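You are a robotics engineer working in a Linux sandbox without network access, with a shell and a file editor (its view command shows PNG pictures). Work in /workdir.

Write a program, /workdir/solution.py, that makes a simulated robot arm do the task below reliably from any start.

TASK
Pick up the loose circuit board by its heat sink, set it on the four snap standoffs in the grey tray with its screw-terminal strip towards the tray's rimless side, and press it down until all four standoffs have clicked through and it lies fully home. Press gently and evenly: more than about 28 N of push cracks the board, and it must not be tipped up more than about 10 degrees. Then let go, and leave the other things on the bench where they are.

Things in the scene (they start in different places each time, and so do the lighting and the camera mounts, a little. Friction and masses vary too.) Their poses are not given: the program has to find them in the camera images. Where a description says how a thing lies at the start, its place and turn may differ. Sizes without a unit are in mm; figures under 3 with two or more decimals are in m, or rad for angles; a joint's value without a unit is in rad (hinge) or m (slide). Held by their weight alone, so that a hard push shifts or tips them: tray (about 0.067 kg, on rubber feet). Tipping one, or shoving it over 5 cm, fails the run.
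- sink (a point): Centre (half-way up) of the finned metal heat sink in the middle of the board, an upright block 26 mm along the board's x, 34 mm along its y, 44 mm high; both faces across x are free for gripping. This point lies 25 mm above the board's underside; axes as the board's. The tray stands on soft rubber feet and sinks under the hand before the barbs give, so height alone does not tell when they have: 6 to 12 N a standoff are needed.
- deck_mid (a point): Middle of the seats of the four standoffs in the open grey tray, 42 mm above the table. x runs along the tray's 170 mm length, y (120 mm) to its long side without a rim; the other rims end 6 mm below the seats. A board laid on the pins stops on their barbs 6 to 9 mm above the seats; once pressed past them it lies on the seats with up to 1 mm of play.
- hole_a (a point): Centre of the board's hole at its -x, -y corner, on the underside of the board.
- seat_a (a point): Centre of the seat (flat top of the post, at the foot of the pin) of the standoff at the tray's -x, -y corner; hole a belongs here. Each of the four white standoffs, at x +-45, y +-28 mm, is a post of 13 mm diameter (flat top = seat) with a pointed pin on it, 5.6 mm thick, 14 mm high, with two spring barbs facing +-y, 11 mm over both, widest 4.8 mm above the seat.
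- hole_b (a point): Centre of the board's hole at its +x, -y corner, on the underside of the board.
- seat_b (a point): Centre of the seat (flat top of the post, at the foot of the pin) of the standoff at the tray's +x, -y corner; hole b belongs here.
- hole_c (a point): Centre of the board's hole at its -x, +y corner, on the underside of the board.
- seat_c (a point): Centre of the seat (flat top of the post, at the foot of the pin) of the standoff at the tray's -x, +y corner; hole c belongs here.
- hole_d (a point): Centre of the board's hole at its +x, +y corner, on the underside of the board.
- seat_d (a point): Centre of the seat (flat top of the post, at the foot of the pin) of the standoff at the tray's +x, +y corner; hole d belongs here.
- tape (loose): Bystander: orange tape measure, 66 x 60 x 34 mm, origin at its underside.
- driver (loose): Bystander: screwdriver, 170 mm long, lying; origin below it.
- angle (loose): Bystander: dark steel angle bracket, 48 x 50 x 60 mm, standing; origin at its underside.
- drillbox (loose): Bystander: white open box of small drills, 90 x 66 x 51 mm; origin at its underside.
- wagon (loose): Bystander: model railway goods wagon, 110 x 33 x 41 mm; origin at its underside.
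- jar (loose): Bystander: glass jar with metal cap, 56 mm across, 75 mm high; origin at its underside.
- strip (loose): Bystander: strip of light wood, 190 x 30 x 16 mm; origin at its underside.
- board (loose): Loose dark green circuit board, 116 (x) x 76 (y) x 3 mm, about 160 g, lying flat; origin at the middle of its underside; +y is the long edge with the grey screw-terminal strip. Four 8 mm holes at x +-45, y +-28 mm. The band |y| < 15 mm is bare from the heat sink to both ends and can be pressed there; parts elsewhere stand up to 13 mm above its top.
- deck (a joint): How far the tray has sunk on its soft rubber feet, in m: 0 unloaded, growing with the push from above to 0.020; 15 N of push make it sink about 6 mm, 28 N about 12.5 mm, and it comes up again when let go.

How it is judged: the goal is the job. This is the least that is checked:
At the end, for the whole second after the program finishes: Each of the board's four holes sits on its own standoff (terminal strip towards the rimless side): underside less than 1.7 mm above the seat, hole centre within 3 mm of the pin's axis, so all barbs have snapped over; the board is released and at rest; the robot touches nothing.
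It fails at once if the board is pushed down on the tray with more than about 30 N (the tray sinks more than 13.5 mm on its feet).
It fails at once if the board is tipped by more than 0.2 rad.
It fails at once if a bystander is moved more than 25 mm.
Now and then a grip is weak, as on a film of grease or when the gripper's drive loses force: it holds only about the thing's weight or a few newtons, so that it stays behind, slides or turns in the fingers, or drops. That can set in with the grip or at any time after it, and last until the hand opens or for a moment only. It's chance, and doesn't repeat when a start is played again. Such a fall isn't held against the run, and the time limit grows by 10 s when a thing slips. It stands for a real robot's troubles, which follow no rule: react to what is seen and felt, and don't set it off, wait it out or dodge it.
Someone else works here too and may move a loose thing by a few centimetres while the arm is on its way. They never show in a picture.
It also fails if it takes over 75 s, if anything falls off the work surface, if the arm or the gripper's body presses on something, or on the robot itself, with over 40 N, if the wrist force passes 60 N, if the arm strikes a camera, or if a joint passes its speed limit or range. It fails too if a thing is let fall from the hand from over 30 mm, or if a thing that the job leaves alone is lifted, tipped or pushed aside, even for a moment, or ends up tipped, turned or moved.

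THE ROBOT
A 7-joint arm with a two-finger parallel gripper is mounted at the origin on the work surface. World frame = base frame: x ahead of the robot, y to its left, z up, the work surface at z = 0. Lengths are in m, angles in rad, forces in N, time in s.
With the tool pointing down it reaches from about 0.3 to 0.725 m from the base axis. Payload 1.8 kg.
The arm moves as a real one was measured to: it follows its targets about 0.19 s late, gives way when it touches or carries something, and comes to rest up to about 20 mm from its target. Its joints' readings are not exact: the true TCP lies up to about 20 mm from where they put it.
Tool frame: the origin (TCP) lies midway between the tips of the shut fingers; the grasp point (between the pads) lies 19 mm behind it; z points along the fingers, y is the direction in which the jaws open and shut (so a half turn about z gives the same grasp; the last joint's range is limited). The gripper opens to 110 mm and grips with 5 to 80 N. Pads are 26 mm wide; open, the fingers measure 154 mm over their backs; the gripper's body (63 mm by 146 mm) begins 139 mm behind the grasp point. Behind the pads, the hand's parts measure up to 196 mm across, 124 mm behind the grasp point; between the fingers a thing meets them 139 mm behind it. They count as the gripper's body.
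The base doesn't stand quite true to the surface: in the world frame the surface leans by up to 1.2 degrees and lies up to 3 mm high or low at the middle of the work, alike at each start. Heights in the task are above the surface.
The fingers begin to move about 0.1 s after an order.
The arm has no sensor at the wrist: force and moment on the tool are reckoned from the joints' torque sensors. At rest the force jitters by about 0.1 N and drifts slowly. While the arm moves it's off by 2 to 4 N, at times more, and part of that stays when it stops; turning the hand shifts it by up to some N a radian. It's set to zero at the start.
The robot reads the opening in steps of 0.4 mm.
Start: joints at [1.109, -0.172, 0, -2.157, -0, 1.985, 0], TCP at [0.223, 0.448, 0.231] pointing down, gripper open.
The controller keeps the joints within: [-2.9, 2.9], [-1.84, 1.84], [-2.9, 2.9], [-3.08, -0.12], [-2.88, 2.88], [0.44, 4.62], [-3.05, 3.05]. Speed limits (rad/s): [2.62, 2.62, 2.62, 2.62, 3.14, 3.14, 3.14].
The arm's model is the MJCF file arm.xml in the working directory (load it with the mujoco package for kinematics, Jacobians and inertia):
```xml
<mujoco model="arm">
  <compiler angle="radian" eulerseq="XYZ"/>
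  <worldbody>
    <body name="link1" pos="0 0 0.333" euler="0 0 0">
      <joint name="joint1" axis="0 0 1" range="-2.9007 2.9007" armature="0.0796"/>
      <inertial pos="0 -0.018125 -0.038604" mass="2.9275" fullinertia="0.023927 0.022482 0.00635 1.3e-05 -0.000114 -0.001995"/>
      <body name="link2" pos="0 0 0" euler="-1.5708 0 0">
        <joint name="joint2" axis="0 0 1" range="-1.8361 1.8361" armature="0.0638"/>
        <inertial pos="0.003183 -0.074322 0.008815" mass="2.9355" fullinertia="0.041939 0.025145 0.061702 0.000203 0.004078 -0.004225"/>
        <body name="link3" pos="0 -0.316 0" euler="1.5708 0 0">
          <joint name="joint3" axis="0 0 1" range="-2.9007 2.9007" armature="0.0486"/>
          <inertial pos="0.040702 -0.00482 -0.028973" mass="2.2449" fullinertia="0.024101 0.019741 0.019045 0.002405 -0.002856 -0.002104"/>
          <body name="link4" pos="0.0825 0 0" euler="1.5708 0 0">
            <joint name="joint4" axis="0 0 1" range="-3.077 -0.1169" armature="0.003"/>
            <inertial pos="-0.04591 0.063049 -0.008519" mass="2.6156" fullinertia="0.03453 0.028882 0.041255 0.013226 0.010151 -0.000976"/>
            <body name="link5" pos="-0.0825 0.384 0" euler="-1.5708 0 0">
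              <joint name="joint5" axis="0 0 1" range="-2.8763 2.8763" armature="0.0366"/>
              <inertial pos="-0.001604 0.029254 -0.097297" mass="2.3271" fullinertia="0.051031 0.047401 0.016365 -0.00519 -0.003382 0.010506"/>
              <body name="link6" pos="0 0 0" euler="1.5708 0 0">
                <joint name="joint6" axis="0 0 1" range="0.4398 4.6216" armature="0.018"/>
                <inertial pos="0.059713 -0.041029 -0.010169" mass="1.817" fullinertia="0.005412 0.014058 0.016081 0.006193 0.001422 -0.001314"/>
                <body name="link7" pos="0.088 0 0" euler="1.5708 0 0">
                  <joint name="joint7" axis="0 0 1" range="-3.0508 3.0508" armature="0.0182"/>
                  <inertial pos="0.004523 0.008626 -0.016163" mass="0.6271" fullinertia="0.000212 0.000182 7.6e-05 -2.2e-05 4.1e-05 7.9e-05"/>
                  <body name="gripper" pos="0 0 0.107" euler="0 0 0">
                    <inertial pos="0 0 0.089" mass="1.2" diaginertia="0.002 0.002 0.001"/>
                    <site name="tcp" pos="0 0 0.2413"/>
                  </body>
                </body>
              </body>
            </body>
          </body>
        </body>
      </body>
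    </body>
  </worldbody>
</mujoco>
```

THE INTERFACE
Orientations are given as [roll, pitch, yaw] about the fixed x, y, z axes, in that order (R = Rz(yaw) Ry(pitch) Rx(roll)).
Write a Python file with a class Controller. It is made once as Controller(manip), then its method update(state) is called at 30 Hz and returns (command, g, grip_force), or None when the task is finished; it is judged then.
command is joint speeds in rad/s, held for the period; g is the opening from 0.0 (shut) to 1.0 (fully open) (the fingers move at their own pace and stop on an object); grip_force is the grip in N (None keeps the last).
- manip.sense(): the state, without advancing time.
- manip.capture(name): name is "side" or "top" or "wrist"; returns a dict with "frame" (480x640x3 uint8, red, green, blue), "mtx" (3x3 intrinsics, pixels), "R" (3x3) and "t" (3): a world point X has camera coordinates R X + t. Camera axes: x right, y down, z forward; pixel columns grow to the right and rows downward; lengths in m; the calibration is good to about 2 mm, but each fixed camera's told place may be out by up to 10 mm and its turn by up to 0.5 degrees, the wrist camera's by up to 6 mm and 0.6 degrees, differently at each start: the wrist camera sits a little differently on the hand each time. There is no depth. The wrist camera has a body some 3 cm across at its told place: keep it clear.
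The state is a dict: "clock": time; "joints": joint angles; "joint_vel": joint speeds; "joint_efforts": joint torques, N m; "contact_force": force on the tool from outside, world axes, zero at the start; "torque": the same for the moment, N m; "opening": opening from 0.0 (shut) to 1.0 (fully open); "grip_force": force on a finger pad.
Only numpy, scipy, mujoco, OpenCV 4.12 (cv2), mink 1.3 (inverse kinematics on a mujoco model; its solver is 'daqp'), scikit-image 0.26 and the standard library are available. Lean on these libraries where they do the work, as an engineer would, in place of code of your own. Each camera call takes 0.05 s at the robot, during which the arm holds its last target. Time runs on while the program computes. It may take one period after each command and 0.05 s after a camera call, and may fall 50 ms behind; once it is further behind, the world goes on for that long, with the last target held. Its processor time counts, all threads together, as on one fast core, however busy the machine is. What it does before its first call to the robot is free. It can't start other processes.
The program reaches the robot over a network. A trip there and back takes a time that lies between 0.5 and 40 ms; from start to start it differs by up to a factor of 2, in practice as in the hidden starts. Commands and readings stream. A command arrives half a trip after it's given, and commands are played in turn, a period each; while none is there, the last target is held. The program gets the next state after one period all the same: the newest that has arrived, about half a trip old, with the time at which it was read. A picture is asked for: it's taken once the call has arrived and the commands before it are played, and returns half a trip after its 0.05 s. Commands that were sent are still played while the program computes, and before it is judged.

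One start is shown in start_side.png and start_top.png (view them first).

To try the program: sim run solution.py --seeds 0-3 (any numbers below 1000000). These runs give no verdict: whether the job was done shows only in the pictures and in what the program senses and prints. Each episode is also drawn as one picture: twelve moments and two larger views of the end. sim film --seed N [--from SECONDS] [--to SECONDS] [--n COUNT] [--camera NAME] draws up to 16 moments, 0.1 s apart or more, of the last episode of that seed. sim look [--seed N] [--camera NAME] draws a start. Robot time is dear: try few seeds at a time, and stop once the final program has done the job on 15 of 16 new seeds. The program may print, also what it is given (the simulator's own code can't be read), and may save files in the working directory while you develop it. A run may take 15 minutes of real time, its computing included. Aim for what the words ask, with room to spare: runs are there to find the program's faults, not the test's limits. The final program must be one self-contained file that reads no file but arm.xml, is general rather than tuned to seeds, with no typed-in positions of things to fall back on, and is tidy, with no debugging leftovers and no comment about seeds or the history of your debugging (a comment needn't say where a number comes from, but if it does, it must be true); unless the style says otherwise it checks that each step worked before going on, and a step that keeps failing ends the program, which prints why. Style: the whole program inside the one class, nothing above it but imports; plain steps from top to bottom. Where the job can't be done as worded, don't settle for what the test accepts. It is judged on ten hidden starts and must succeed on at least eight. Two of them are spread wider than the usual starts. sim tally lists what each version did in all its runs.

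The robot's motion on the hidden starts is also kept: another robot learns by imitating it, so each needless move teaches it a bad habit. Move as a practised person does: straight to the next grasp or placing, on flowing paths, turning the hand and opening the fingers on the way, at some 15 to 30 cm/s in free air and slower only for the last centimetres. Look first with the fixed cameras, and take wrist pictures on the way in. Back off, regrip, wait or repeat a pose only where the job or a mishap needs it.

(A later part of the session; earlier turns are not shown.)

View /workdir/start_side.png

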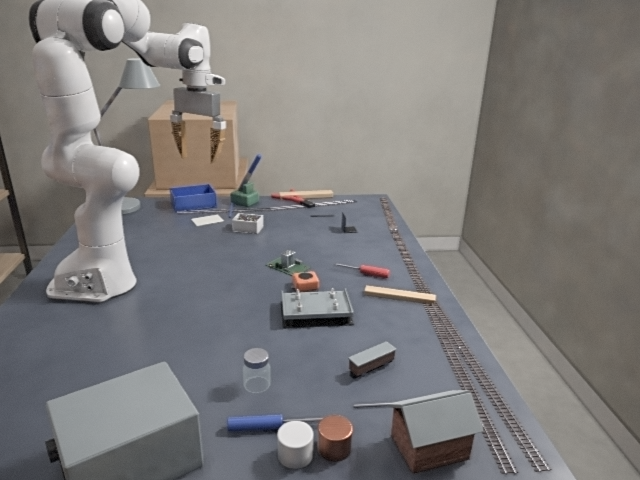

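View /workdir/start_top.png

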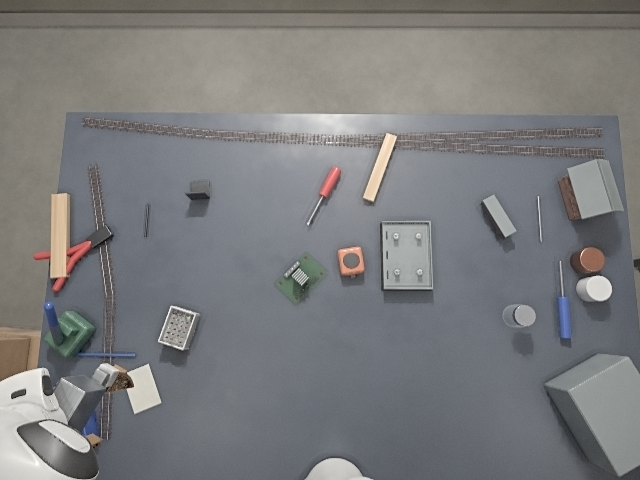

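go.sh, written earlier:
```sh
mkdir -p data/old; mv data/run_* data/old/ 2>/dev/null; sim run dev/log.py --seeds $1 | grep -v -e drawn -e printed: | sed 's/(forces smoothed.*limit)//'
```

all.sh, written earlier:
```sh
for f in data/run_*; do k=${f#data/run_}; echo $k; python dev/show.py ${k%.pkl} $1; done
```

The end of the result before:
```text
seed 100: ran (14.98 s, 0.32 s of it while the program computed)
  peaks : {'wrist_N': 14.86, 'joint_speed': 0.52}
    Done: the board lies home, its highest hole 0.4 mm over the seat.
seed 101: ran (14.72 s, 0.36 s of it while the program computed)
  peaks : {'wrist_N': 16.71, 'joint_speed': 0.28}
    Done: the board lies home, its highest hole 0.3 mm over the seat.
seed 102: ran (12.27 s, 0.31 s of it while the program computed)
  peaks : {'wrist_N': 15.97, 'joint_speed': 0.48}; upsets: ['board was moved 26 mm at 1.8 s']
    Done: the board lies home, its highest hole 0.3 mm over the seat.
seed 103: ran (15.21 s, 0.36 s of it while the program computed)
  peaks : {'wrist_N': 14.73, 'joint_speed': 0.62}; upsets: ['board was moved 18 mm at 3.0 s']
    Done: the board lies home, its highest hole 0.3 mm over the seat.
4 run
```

```bash
cd /workdir && sim run solution.py --seeds 104-109 | grep -v -e drawn -e printed: | sed 's/(forces smoothed.*limit)//'; sim tally | tail -2
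```

```text
seed 104: ran (13.48 s, 0.38 s of it while the program computed)
  peaks : {'wrist_N': 14.17, 'joint_speed': 0.36}
    Done: the board lies home, its highest hole 0.3 mm over the seat.
seed 105: ran (13.88 s, 2.95 s of it while the program computed)
  peaks : {'wrist_N': 3.25, 'joint_speed': 0.35}; upsets: ['board was moved 29 mm at 2.1 s']
    Stopped: the board could not be lined up with the pins
seed 106: ran (17.88 s, 0.38 s of it while the program computed)
  peaks : {'wrist_N': 22.06, 'joint_speed': 0.51}
    Done: the board lies home, its highest hole 1.2 mm over the seat.
seed 107: ran (13.0 s, 0.33 s of it while the program computed)
  peaks : {'wrist_N': 16.06, 'joint_speed': 0.35}
    Done: the board lies home, its highest hole 0.2 mm over the seat.
seed 108: ran (14.58 s, 0.39 s of it while the program computed)
  peaks : {'wrist_N': 14.28, 'joint_speed': 0.47}; upsets: ['board was moved 27 mm at 2.1 s']
    Done: the board lies home, its highest hole 0.6 mm over the seat.
seed 109: ran (12.93 s, 0.32 s of it while the program computed)
  peaks : {'wrist_N': 16.14, 'joint_speed': 0.54}
    Done: the board lies home, its highest hole 0.3 mm over the seat.
6 run
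version 9, dev/fault.py: 5 runs, on seeds 12-16; peak wrist force 18 N, highest fall 32 mm, largest shift of a thing to be left alone 21 mm
version 10, solution.py as it stands: 10 runs, on seeds 100-109; peak wrist force 22 N, highest fall 0 mm, largest shift of a thing to be left alone 0 mm
```

```bash
cd /workdir && export OMP_NUM_THREADS=1; ls -t pics | head -7; sh dev/go.sh 105-106; sh dev/all.sh b
```

```text
film_69_109.png
film_69_108.png
film_69_107.png
film_69_106.png
film_69_105.png
film_69_104.png
film_63_103.png
seed 105: ran (13.87 s, 2.71 s of it while the program computed)
  peaks : {'wrist_N': 3.22, 'joint_speed': 0.35}; upsets: ['board was moved 29 mm at 2.1 s']
    Stopped: the board could not be lined up with the pins
    log 265_-194
seed 106: ran (19.21 s, 0.38 s of it while the program computed)
  peaks : {'wrist_N': 22.03, 'joint_speed': 0.52}
    Done: the board lies home, its highest hole 0.8 mm over the seat.
    log -143_151
2 run
-143_151.pkl
11.22 True [8.6 8.6 8.7 8.7] z 47.5 F 1.9 push 0.0 [ 0.8  0.3 10.5  2.1] misfit 0.1
11.50 True [8.3 8.  8.1 8.4] z 47.4 F 2.8 push 4.7 [ 0.7  0.2 10.5  3.1] misfit 0.2
11.82 True [8.2 7.  7.2 8.5] z 45.0 F 8.9 push 9.3 [ 0.8  0.2 10.5 15. ] misfit 0.4
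12.13 True [10.3  6.2  6.3 10.4] z 41.4 F 15.4 push 11.6 [ 0.8  0.1 10.4 47.7] misfit 0.5
12.45 True [7.3 1.7 1.8 7.4] z 40.2 F 15.2 push 13.0 [ 0.7  0.1 10.4 66.4] misfit 0.8
12.73 True [7.1 2.  2.2 7.2] z 40.2 F 15.2 push 11.9 [ 0.7  0.1 10.4 59.6] misfit 0.9
13.05 True [7.1 2.  2.1 7.3] z 40.2 F 15.3 push 12.1 [ 0.7  0.1 10.3 61. ] misfit 0.9
13.38 True [7.1 2.  2.1 7.2] z 40.2 F 15.3 push 13.8 [ 0.7  0.1 10.4 60.4] misfit 0.9
13.69 True [7.  2.1 2.2 7.2] z 39.8 F 16.1 push 16.8 [ 0.7  0.  10.4 58.8] misfit 1.0
14.01 True [6.9 2.  2.2 7.2] z 38.3 F 20.2 push 18.9 [ 0.7  0.  10.3 60.6] misfit 0.9
14.32 True [6.9 1.9 2.  7.1] z 37.4 F 21.0 push 20.6 [ 0.7  0.  10.4 61.4] misfit 0.9
14.61 True [6.9 1.8 2.  7.2] z 36.8 F 23.1 push 20.2 [ 0.7  0.  10.3 61.9] misfit 0.9
14.93 True [6.9 1.8 2.  7.1] z 36.7 F 23.4 push 20.0 [ 0.7  0.  10.3 61.9] misfit 0.9
15.24 True [6.8 1.9 2.3 7.2] z 36.7 F 23.4 push 20.0 [ 0.7  0.  10.3 61.6] misfit 0.9
15.53 True [6.9 1.8 2.  7.2] z 36.9 F 22.9 push 15.5 [ 0.7  0.  10.3 61.3] misfit 0.9
15.84 True [5.7 2.2 2.4 5.9] z 39.8 F 16.7 push 12.7 [ 0.7  0.2 10.4 41.9] misfit 0.9
16.16 True [-0.1  0.9  1.1  0.2] z 41.9 F 15.1 push 11.8 [ 0.6  0.1 10.4 -3.7] misfit 0.9
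17.04 True [ 0.8  0.  -0.   0.8] z 47.6 F 1.0 push 0.0 [  0.6   0.1  10.4 -17. ] misfit 1.6
265_-194.pkl
```

```bash
cd /workdir && export OMP_NUM_THREADS=1; python dev/show.py 265_-194 f 0 9; python dev/show.py -143_151 f 0 18; python dev/show.py -143_151 p 9 18 4; cp /tmp/a.png /tmp/c.png; python dev/show.py 265_-194 p 0 9 2
```

View /tmp/a.png

View /tmp/c.png

```text
1 1.92 board 0.008 24 134 [621.2 253.9 -10.5  -0.7   1.2 -58.4] in hand [ 66.6 191.4 169.9 179.6  -1.2]
1 1.92 board 0.016 84 97 [626.4 245.1  15.5   1.    0.6 -57.3] in hand [  64.   201.3  143.9 -178.7   -0.6]
2 2.27 board 0.008 54 192 [633.7 252.5  14.8   1.7   0.2 -57. ] in hand [  56.8  112.4  123.2 -178.3   -0.1]
2 2.27 board 0.016 190 192 [647.3 261.1  14.6   1.6  -0.4 -57. ] in hand [  72.8  114.   123.3 -178.4    0.5]
3 2.62 board 0.008 191 192 [645.5 257.8  11.1   1.3  -1.  -57. ] in hand [  33.1   29.   116.9 -179.2    1.1]
4 2.97 board 0.008 139 139 [644.1 256.7   9.4   1.4  -1.5 -56.9] in hand [  -3.3    4.7  108.2 -179.8    1.4]
5 3.32 board 0.008 108 108 [642.7 258.4   8.8   1.6  -1.2 -56.8] in hand [  -3.     0.    66.6 -179.6    0.6]
6 3.67 board 0.008 97 97 [641.1 260.5   9.4   1.5  -1.1 -56.6] in hand [  -1.4   -2.1   17.  -179.9    0. ]
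7 3.99 board 0.004 101 101 [641.3 260.1   9.7   1.2  -1.  -56.2] in hand [ -1.5  -0.3  10.  179.7  -0.1]
8 4.47 board 0.004 101 101 [640.8 261.8  23.    1.2  -1.2 -56.1] in hand [ -1.5  -0.3   9.9 179.5  -0. ]
9 4.83 board 0.004 101 101 [642.2 257.9  77.9   1.6  -1.2 -56.2] in hand [ -1.5  -0.3  10.  179.8   0. ]
10 5.17 board 0.004 101 101 [625.8 208.   93.9   1.5  -1.  -49.9] in hand [ -1.5  -0.4  10.1 179.8   0. ]
11 5.53 board 0.004 101 101 [593.  120.8  93.1   0.8  -0.9 -39.4] in hand [ -1.5  -0.4  10.  179.7   0.2]
12 5.88 board 0.004 101 101 [560.3  35.   93.6   0.5  -0.5 -28.8] in hand [ -1.5  -0.4  10.  179.7   0.1]
13 6.22 board 0.004 101 101 [528.4 -50.4  94.1   0.2  -0.2 -18. ] in hand [ -1.6  -0.4  10.  179.6   0.1]
14 6.58 board 0.004 101 101 [ 498.6 -132.9   94.7   -0.1    0.1   -7.5] in hand [ -1.5  -0.4   9.9 179.4  -0.1]
14 6.58 tray 0.04 3 5 [ 481.5 -208.8   42.8    0.3    0.2    5.4] in hand [-79.4  -7.   61.1 179.8  -0.3]
15 6.92 board 0.004 101 101 [ 479.7 -188.6   94.3   -0.1    0.2   -0.8] in hand [ -1.4  -0.4  10.  179.5  -0.1]
15 6.92 tray 0.04 51 51 [ 463.9 -228.6   44.4   -0.    -0.     0.9] in hand [-42.  -15.4  59.6 179.5   0.1]
16 7.28 board 0.004 101 101 [ 476.8 -195.2   93.4   -0.1    0.2   -0.1] in hand [ -1.4  -0.3  10.  179.5   0. ]
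16 7.28 tray 0.04 78 108 [ 468.1 -220.5   57.4   -0.3   -0.3    1. ] in hand [-27.1  -8.7  45.7 179.3   0.5]
16 7.28 tray 0.04 78 108 [ 468.1 -220.5   57.4   -0.3   -0.3    1. ] in hand [-27.1  -8.7  45.7 179.3   0.5]
16 7.28 tray 0.04 78 111 [ 468.2 -220.5   57.5   -0.2   -0.2    1. ] in hand [-27.1  -8.6  45.6 179.4   0.4]
16 7.28 tray 0.04 77 114 [ 469.9 -220.1   60.4    1.6    0.7    0.5] in hand [ -26.6   -6.9   42.8 -178.9   -0.6]
16 7.28 tray 0.04 77 119 [ 469.5 -220.2   59.8    1.2    0.5    0.6] in hand [ -26.7   -7.3   43.4 -179.3   -0.3]
16 7.28 tray 0.04 66 100 [ 468.  -220.5   57.3   -0.3   -0.3    1. ] in hand [-27.1  -8.7  45.8 179.2   0.5]
17 7.64 board 0.004 101 101 [ 476.7 -195.2   93.3   -0.     0.2   -0.1] in hand [ -1.4  -0.4  10.  179.5   0. ]
17 7.64 tray 0.04 78 111 [ 468.2 -220.5   57.6   -0.1   -0.3    0.9] in hand [-27.1  -8.6  45.6 179.4   0.4]
17 7.64 tray 0.04 78 111 [ 468.2 -220.5   57.6   -0.1   -0.3    0.9] in hand [-27.1  -8.6  45.6 179.4   0.4]
17 7.64 tray 0.04 78 110 [ 468.2 -220.5   57.6   -0.1   -0.2    0.9] in hand [-27.1  -8.6  45.6 179.4   0.4]
17 7.64 tray 0.04 75 113 [ 470.1 -220.1   60.7    1.8    0.8    0.5] in hand [ -26.6   -6.7   42.4 -178.7   -0.7]
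17 7.64 tray 0.04 69 82 [ 465.8 -221.6   50.5    0.    -0.     0.9] in hand [-28.2 -11.   52.6 179.5   0.2]
17 7.64 tray 0.04 78 91 [ 462.3 -223.    40.7    0.1    0.2    0.8] in hand [-29.8 -14.4  62.5 179.6   0. ]
18 7.98 board 0.004 101 101 [ 476.9 -194.9   93.4   -0.1    0.2   -0.2] in hand [ -1.4  -0.3  10.  179.4  -0. ]
18 7.98 tray 0.04 76 106 [ 467.8 -220.5   57.2   -0.5   -0.7    1. ] in hand [-27.4  -9.2  45.9 179.    0.8]
18 7.98 tray 0.04 76 106 [ 467.8 -220.5   57.2   -0.5   -0.7    1. ] in hand [-27.4  -9.2  45.9 179.    0.8]
18 7.98 tray 0.04 76 107 [ 467.9 -220.4   57.5   -0.3   -0.6    0.9] in hand [-27.3  -9.   45.7 179.1   0.8]
18 7.98 tray 0.04 76 113 [ 469.1 -220.1   59.5    0.9    0.1    0.6] in hand [ -27.    -7.8   43.6 -179.7    0.1]
18 7.98 tray 0.04 55 138 [ 475.2 -208.7   77.6   -0.1   -0.5    0.9] in hand [-15.4  -1.9  25.6 179.3   0.7]
18 7.98 tray 0.04 61 96 [ 468.6 -220.3   58.5    0.3   -0.1    0.8] in hand [-27.2  -8.3  44.7 179.8   0.3]
19 8.32 board 0.004 101 101 [ 477.6 -195.2   94.    -0.1    0.1   -0.2] in hand [ -1.4  -0.4  10.  179.4  -0. ]
19 8.32 tray 0.04 76 94 [ 467.9 -220.6   57.1   -0.4   -0.5    1. ] in hand [-27.2  -9.8  46.6 179.1   0.5]
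19 8.32 tray 0.04 76 94 [ 467.9 -220.6   57.1   -0.4   -0.5    1. ] in hand [-27.2  -9.8  46.6 179.1   0.5]
19 8.32 tray 0.04 76 99 [ 468.4 -220.5   57.9    0.1   -0.1    0.9] in hand [-27.1  -9.3  45.8 179.5   0.2]
19 8.32 tray 0.04 78 115 [ 469.4 -220.3   59.5    1.1    0.5    0.7] in hand [ -26.9   -8.3   44.3 -179.4   -0.4]
19 8.32 tray 0.04 65 100 [ 465.6 -220.5   58.4    0.4    0.2    0.8] in hand [-27.1 -12.1  45.4 179.9  -0.1]
19 8.32 tray 0.04 69 88 [ 468.  -220.6   57.3   -0.3   -0.4    1. ] in hand [-27.2  -9.7  46.4 179.2   0.4]
20 8.68 board 0.004 101 101 [ 477.5 -195.5   94.    -0.1    0.1   -0.1] in hand [ -1.4  -0.4  10.  179.4  -0. ]
20 8.68 tray 0.04 80 108 [ 468.5 -220.6   57.8    0.1    0.1    0.9] in hand [-26.9  -9.1  46.  179.6   0. ]
20 8.68 tray 0.04 80 108 [ 468.5 -220.6   57.8    0.1    0.1    0.9] in hand [-26.9  -9.1  46.  179.6   0. ]
20 8.68 tray 0.04 80 107 [ 468.3 -220.7   57.5   -0.    -0.1    0.9] in hand [-26.9  -9.4  46.2 179.4   0.2]
20 8.68 tray 0.04 81 106 [ 468.2 -220.7   57.4   -0.2   -0.2    0.9] in hand [-27.   -9.5  46.4 179.3   0.2]
20 8.68 tray 0.04 85 104 [ 468.1 -220.7   57.3   -0.2   -0.2    1. ] in hand [-27.   -9.5  46.4 179.3   0.3]
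20 8.68 tray 0.04 74 94 [ 468.1 -220.7   57.4   -0.1   -0.3    1. ] in hand [-27.   -9.5  46.3 179.3   0.3]
1 2.35 tray 0.04 232 262 [559.  145.   49.4  -2.3  -0.3  -2.1] in hand [ 37.  136.6 116.  177.7   0.6]
2 2.98 board 0.008 21 47 [ 629.6 -141.8    3.7    0.1    0.   174.1] in hand [-124.7  154.5  132.7 -179.9   -0.3]
3 3.33 board 0.008 118 118 [ 625.5 -157.2    3.9    0.3    0.9  174.2] in hand [ -82.5   83.1  119.4 -179.7   -1. ]
4 3.68 board 0.008 145 145 [ 623.5 -159.1    1.5    0.9    0.8  174.1] in hand [ -27.2   22.9  108.5 -179.1   -0.8]
5 4.04 board 0.008 131 131 [ 622.8 -159.2    0.6    0.8    0.7  174. ] in hand [  -4.5   -1.4   96.4 -179.4   -0.4]
6 4.39 board 0.008 102 102 [ 623.1 -156.7    0.5    0.6    0.6  174.2] in hand [  -0.6   -1.5   44.8 -179.8    0. ]
7 4.91 board 0.004 103 103 [ 623.6 -155.1    0.6    1.     0.3  174.2] in hand [   0.9    0.    10.7 -179.6    0.4]
8 5.39 board 0.004 103 103 [ 624.8 -155.2   13.6    1.1    0.4  174.2] in hand [   0.9   -0.    10.6 -179.5    0.3]
9 5.74 board 0.004 103 103 [ 625.6 -154.3   68.4    1.3    0.5  173.2] in hand [   0.9    0.    10.6 -179.4    0.3]
10 6.09 board 0.004 103 103 [ 620.3 -131.8   86.2    1.1    0.5  158.7] in hand [   0.9    0.    10.5 -179.3    0.3]
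11 6.44 board 0.004 103 103 [610.8 -89.8  85.6   0.4   0.4 134.9] in hand [   0.8    0.    10.5 -179.4    0.2]
12 6.79 board 0.004 103 103 [602.1 -48.1  87.3  -0.2   0.5 111. ] in hand [   0.8    0.1   10.4 -179.4   -0. ]
13 7.14 board 0.004 102 102 [593.1  -4.3  88.5  -0.5  -0.2  86.9] in hand [   0.7    0.1   10.4 -179.2    0.5]
14 7.49 board 0.004 102 102 [583.2  35.7  89.8  -0.9  -0.3  62.9] in hand [   0.7    0.2   10.5 -179.2    0.5]
14 7.49 tray 0.013 93 122 [554.9 141.8  47.9  -1.1  -1.4  -1.9] in hand [-73.7 -81.8  49.9 179.8  -0. ]
15 7.84 board 0.004 102 102 [576.4  77.4  91.2  -1.1  -0.7  38.8] in hand [   0.7    0.2   10.4 -178.9    0.6]
15 7.84 tray 0.013 41 52 [556.5 143.3  45.4   0.   -0.1  -2.4] in hand [ -64.8  -25.7   53.7 -178.4   -1.6]
16 8.19 board 0.004 102 102 [565.2 116.1  90.9  -1.5  -1.1  15. ] in hand [   0.8    0.3   10.6 -179.3    0.5]
16 8.19 tray 0.013 90 99 [558.  145.4  46.4  -0.6  -1.4  -1.8] in hand [ -31.1    0.1   54.  -178.6    0.1]
17 8.54 board 0.004 103 103 [554.8 141.   89.9  -1.6  -0.8  -0.2] in hand [   0.8    0.3   10.6 -179.4    0.1]
17 8.54 tray 0.013 166 173 [558.9 145.7  47.6  -0.4  -1.4  -1.8] in hand [  -5.6   -3.3   52.8 -178.2    0.7]
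18 8.90 board 0.004 103 103 [554.2 141.9  87.7  -1.5  -0.6  -1.6] in hand [   0.8    0.2   10.5 -179.4   -0. ]
18 8.90 tray 0.013 167 174 [558.9 145.9  47.6  -0.3  -1.3  -1.8] in hand [  -4.9   -3.9   50.5 -178.1    0.7]
19 9.25 board 0.004 103 103 [557.5 143.4  68.8  -0.6  -1.2  -1.9] in hand [   0.8    0.2   10.6 -179.3    0. ]
19 9.25 tray 0.013 165 171 [558.  146.9  47.5  -0.3  -1.7  -1.7] in hand [  -3.1    0.3   31.8 -179.     0.6]
20 9.60 board 0.004 103 103 [558.3 143.9  66.   -0.5  -1.4  -1.9] in hand [   0.8    0.3   10.5 -179.3    0.1]
20 9.60 tray 0.013 164 171 [558.  146.9  47.5  -0.3  -1.5  -1.7] in hand [  -2.6    1.1   28.9 -179.1    0.2]
21 9.95 board 0.004 103 103 [557.9 144.5  65.7  -0.5  -1.5  -1.9] in hand [   0.8    0.3   10.6 -179.3    0.1]
21 9.95 tray 0.013 169 171 [558.  147.   47.5  -0.3  -1.4  -1.7] in hand [  -2.2    0.7   28.6 -179.1    0. ]
22 10.30 board 0.004 103 103 [557.9 144.7  65.7  -0.5  -1.5  -1.9] in hand [   0.8    0.3   10.6 -179.3    0.1]
22 10.30 tray 0.013 172 172 [558.1 147.   47.6  -0.2  -1.3  -1.7] in hand [  -2.     0.5   28.6 -179.    -0.1]
23 11.22 board 0.004 103 103 [557.6 147.4  56.2  -0.1  -1.3  -1.7] in hand [   0.8    0.3   10.5 -179.2    0.1]
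23 11.22 tray 0.013 161 172 [557.8 147.3  47.5  -0.3  -1.3  -1.7] in hand [   0.7    0.3   19.2 -179.3    0.1]
24 11.50 board 0.004 103 103 [557.6 147.4  55.7  -0.1  -1.1  -1.7] in hand [   0.7    0.2   10.5 -179.2   -0. ]
24 11.50 tray 0.013 163 172 [557.7 147.2  47.4  -0.3  -1.3  -1.7] in hand [   0.8    0.3   18.7 -179.3    0.2]
25 11.82 board 0.004 103 103 [557.5 147.4  52.7  -0.   -0.3  -1.8] in hand [   0.8    0.2   10.5 -179.2    0.1]
25 11.82 tray 0.013 154 172 [557.7 147.   45.   -0.3  -1.1  -1.7] in hand [   1.1   -0.    18.2 -179.4    0.9]
26 12.13 board 0.004 103 103 [557.6 146.9  49.7  -0.2   1.9  -1.8] in hand [   0.8    0.1   10.4 -179.2    0.1]
26 12.13 tray 0.013 165 173 [557.8 146.4  41.4  -0.3  -0.8  -1.7] in hand [   1.1   -0.4   18.7 -179.4    2.7]
27 12.45 board 0.004 102 102 [557.3 146.5  44.7  -0.3   3.1  -1.9] in hand [   0.7    0.1   10.4 -179.1    0.3]
27 12.45 tray 0.013 164 178 [557.9 146.2  40.2  -0.4  -0.5  -1.7] in hand [   0.9   -0.8   14.9 -179.2    3.8]
28 12.73 board 0.004 102 102 [557.4 146.5  44.8  -0.2   3.1  -1.9] in hand [   0.7    0.1   10.4 -179.1    0.2]
28 12.73 tray 0.013 158 179 [558.1 146.1  40.2  -0.4  -0.1  -1.7] in hand [   1.    -1.    15.  -179.2    3.4]
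29 13.05 board 0.004 102 102 [557.4 146.5  44.9  -0.1   3.1  -1.9] in hand [   0.7    0.1   10.3 -179.     0.2]
29 13.05 tray 0.013 157 178 [558.1 146.1  40.2  -0.3  -0.2  -1.7] in hand [   1.    -0.9   14.9 -179.2    3.5]
30 13.38 board 0.004 102 102 [557.3 146.5  44.9  -0.2   3.1  -1.9] in hand [   0.7    0.1   10.4 -179.     0.2]
30 13.38 tray 0.013 162 179 [558.1 146.1  40.2  -0.3  -0.1  -1.7] in hand [   1.    -0.9   14.9 -179.2    3.5]
31 13.69 board 0.004 102 102 [557.2 146.4  44.4  -0.2   3.2  -1.9] in hand [   0.7    0.    10.4 -179.1    0.2]
31 13.69 tray 0.013 157 179 [558.  146.1  39.8  -0.4   0.   -1.7] in hand [   1.    -1.1   14.9 -179.2    3.4]
32 14.01 board 0.004 101 102 [557.2 146.5  42.9  -0.1   3.1  -1.9] in hand [   0.7    0.    10.3 -178.9    0.3]
32 14.01 tray 0.013 167 177 [557.9 146.2  38.3  -0.3  -0.   -1.7] in hand [   0.9   -1.    14.8 -179.2    3.5]
33 14.32 board 0.004 101 102 [557.1 146.5  41.9  -0.2   3.1  -1.9] in hand [   0.7    0.    10.4 -179.     0.3]
33 14.32 tray 0.013 166 177 [557.9 146.2  37.4  -0.3  -0.1  -1.7] in hand [   0.9   -1.    14.8 -179.2    3.5]
34 14.61 board 0.004 101 102 [557.2 146.5  41.2  -0.1   3.2  -1.9] in hand [   0.7    0.    10.3 -178.9    0.3]
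34 14.61 tray 0.013 167 177 [557.9 146.2  36.8  -0.4  -0.1  -1.7] in hand [   0.9   -0.9   14.7 -179.2    3.5]
35 14.93 board 0.004 101 102 [557.2 146.6  41.2  -0.1   3.1  -1.9] in hand [   0.7    0.    10.3 -179.     0.3]
35 14.93 tray 0.013 170 177 [557.9 146.2  36.7  -0.4  -0.1  -1.7] in hand [   0.9   -0.9   14.7 -179.2    3.5]
36 15.24 board 0.004 102 103 [557.2 146.6  41.3   0.    3.   -1.9] in hand [   0.7    0.    10.3 -178.8    0.4]
36 15.24 tray 0.013 168 177 [557.9 146.2  36.7  -0.4  -0.1  -1.7] in hand [   0.9   -1.    14.8 -179.2    3.5]
37 15.53 board 0.004 101 102 [557.3 146.6  41.3  -0.1   3.2  -1.9] in hand [   0.7    0.    10.3 -178.9    0.2]
37 15.53 tray 0.013 167 177 [558.  146.2  36.9  -0.4  -0.1  -1.7] in hand [   0.9   -0.9   14.7 -179.2    3.5]
38 15.84 board 0.004 101 102 [557.3 147.1  43.8  -0.1   2.   -1.6] in hand [   0.7    0.2   10.4 -179.1    0.2]
38 15.84 tray 0.013 168 179 [558.  146.7  39.8  -0.4  -0.2  -1.7] in hand [   1.    -0.7   14.4 -179.3    2.4]
39 16.16 board 0.004 102 102 [557.5 148.5  42.4   0.   -1.5  -1.3] in hand [   0.6    0.1   10.4 -178.9    0.4]
39 16.16 tray 0.013 179 179 [557.5 147.9  41.9  -0.2  -0.9  -1.7] in hand [   1.1    0.1   11.  -179.2   -0.2]
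40 17.04 board 0.01 165 165 [557.7 149.   48.   -0.1  -2.   -1.1] in hand [   0.5    2.9   12.8 -179.2   -1.5]
40 17.04 tray 0.013 170 196 [556.9 148.4  47.6  -0.1  -2.5  -1.7] in hand [   1.1    3.8   13.1 -179.2   -1. ]
```

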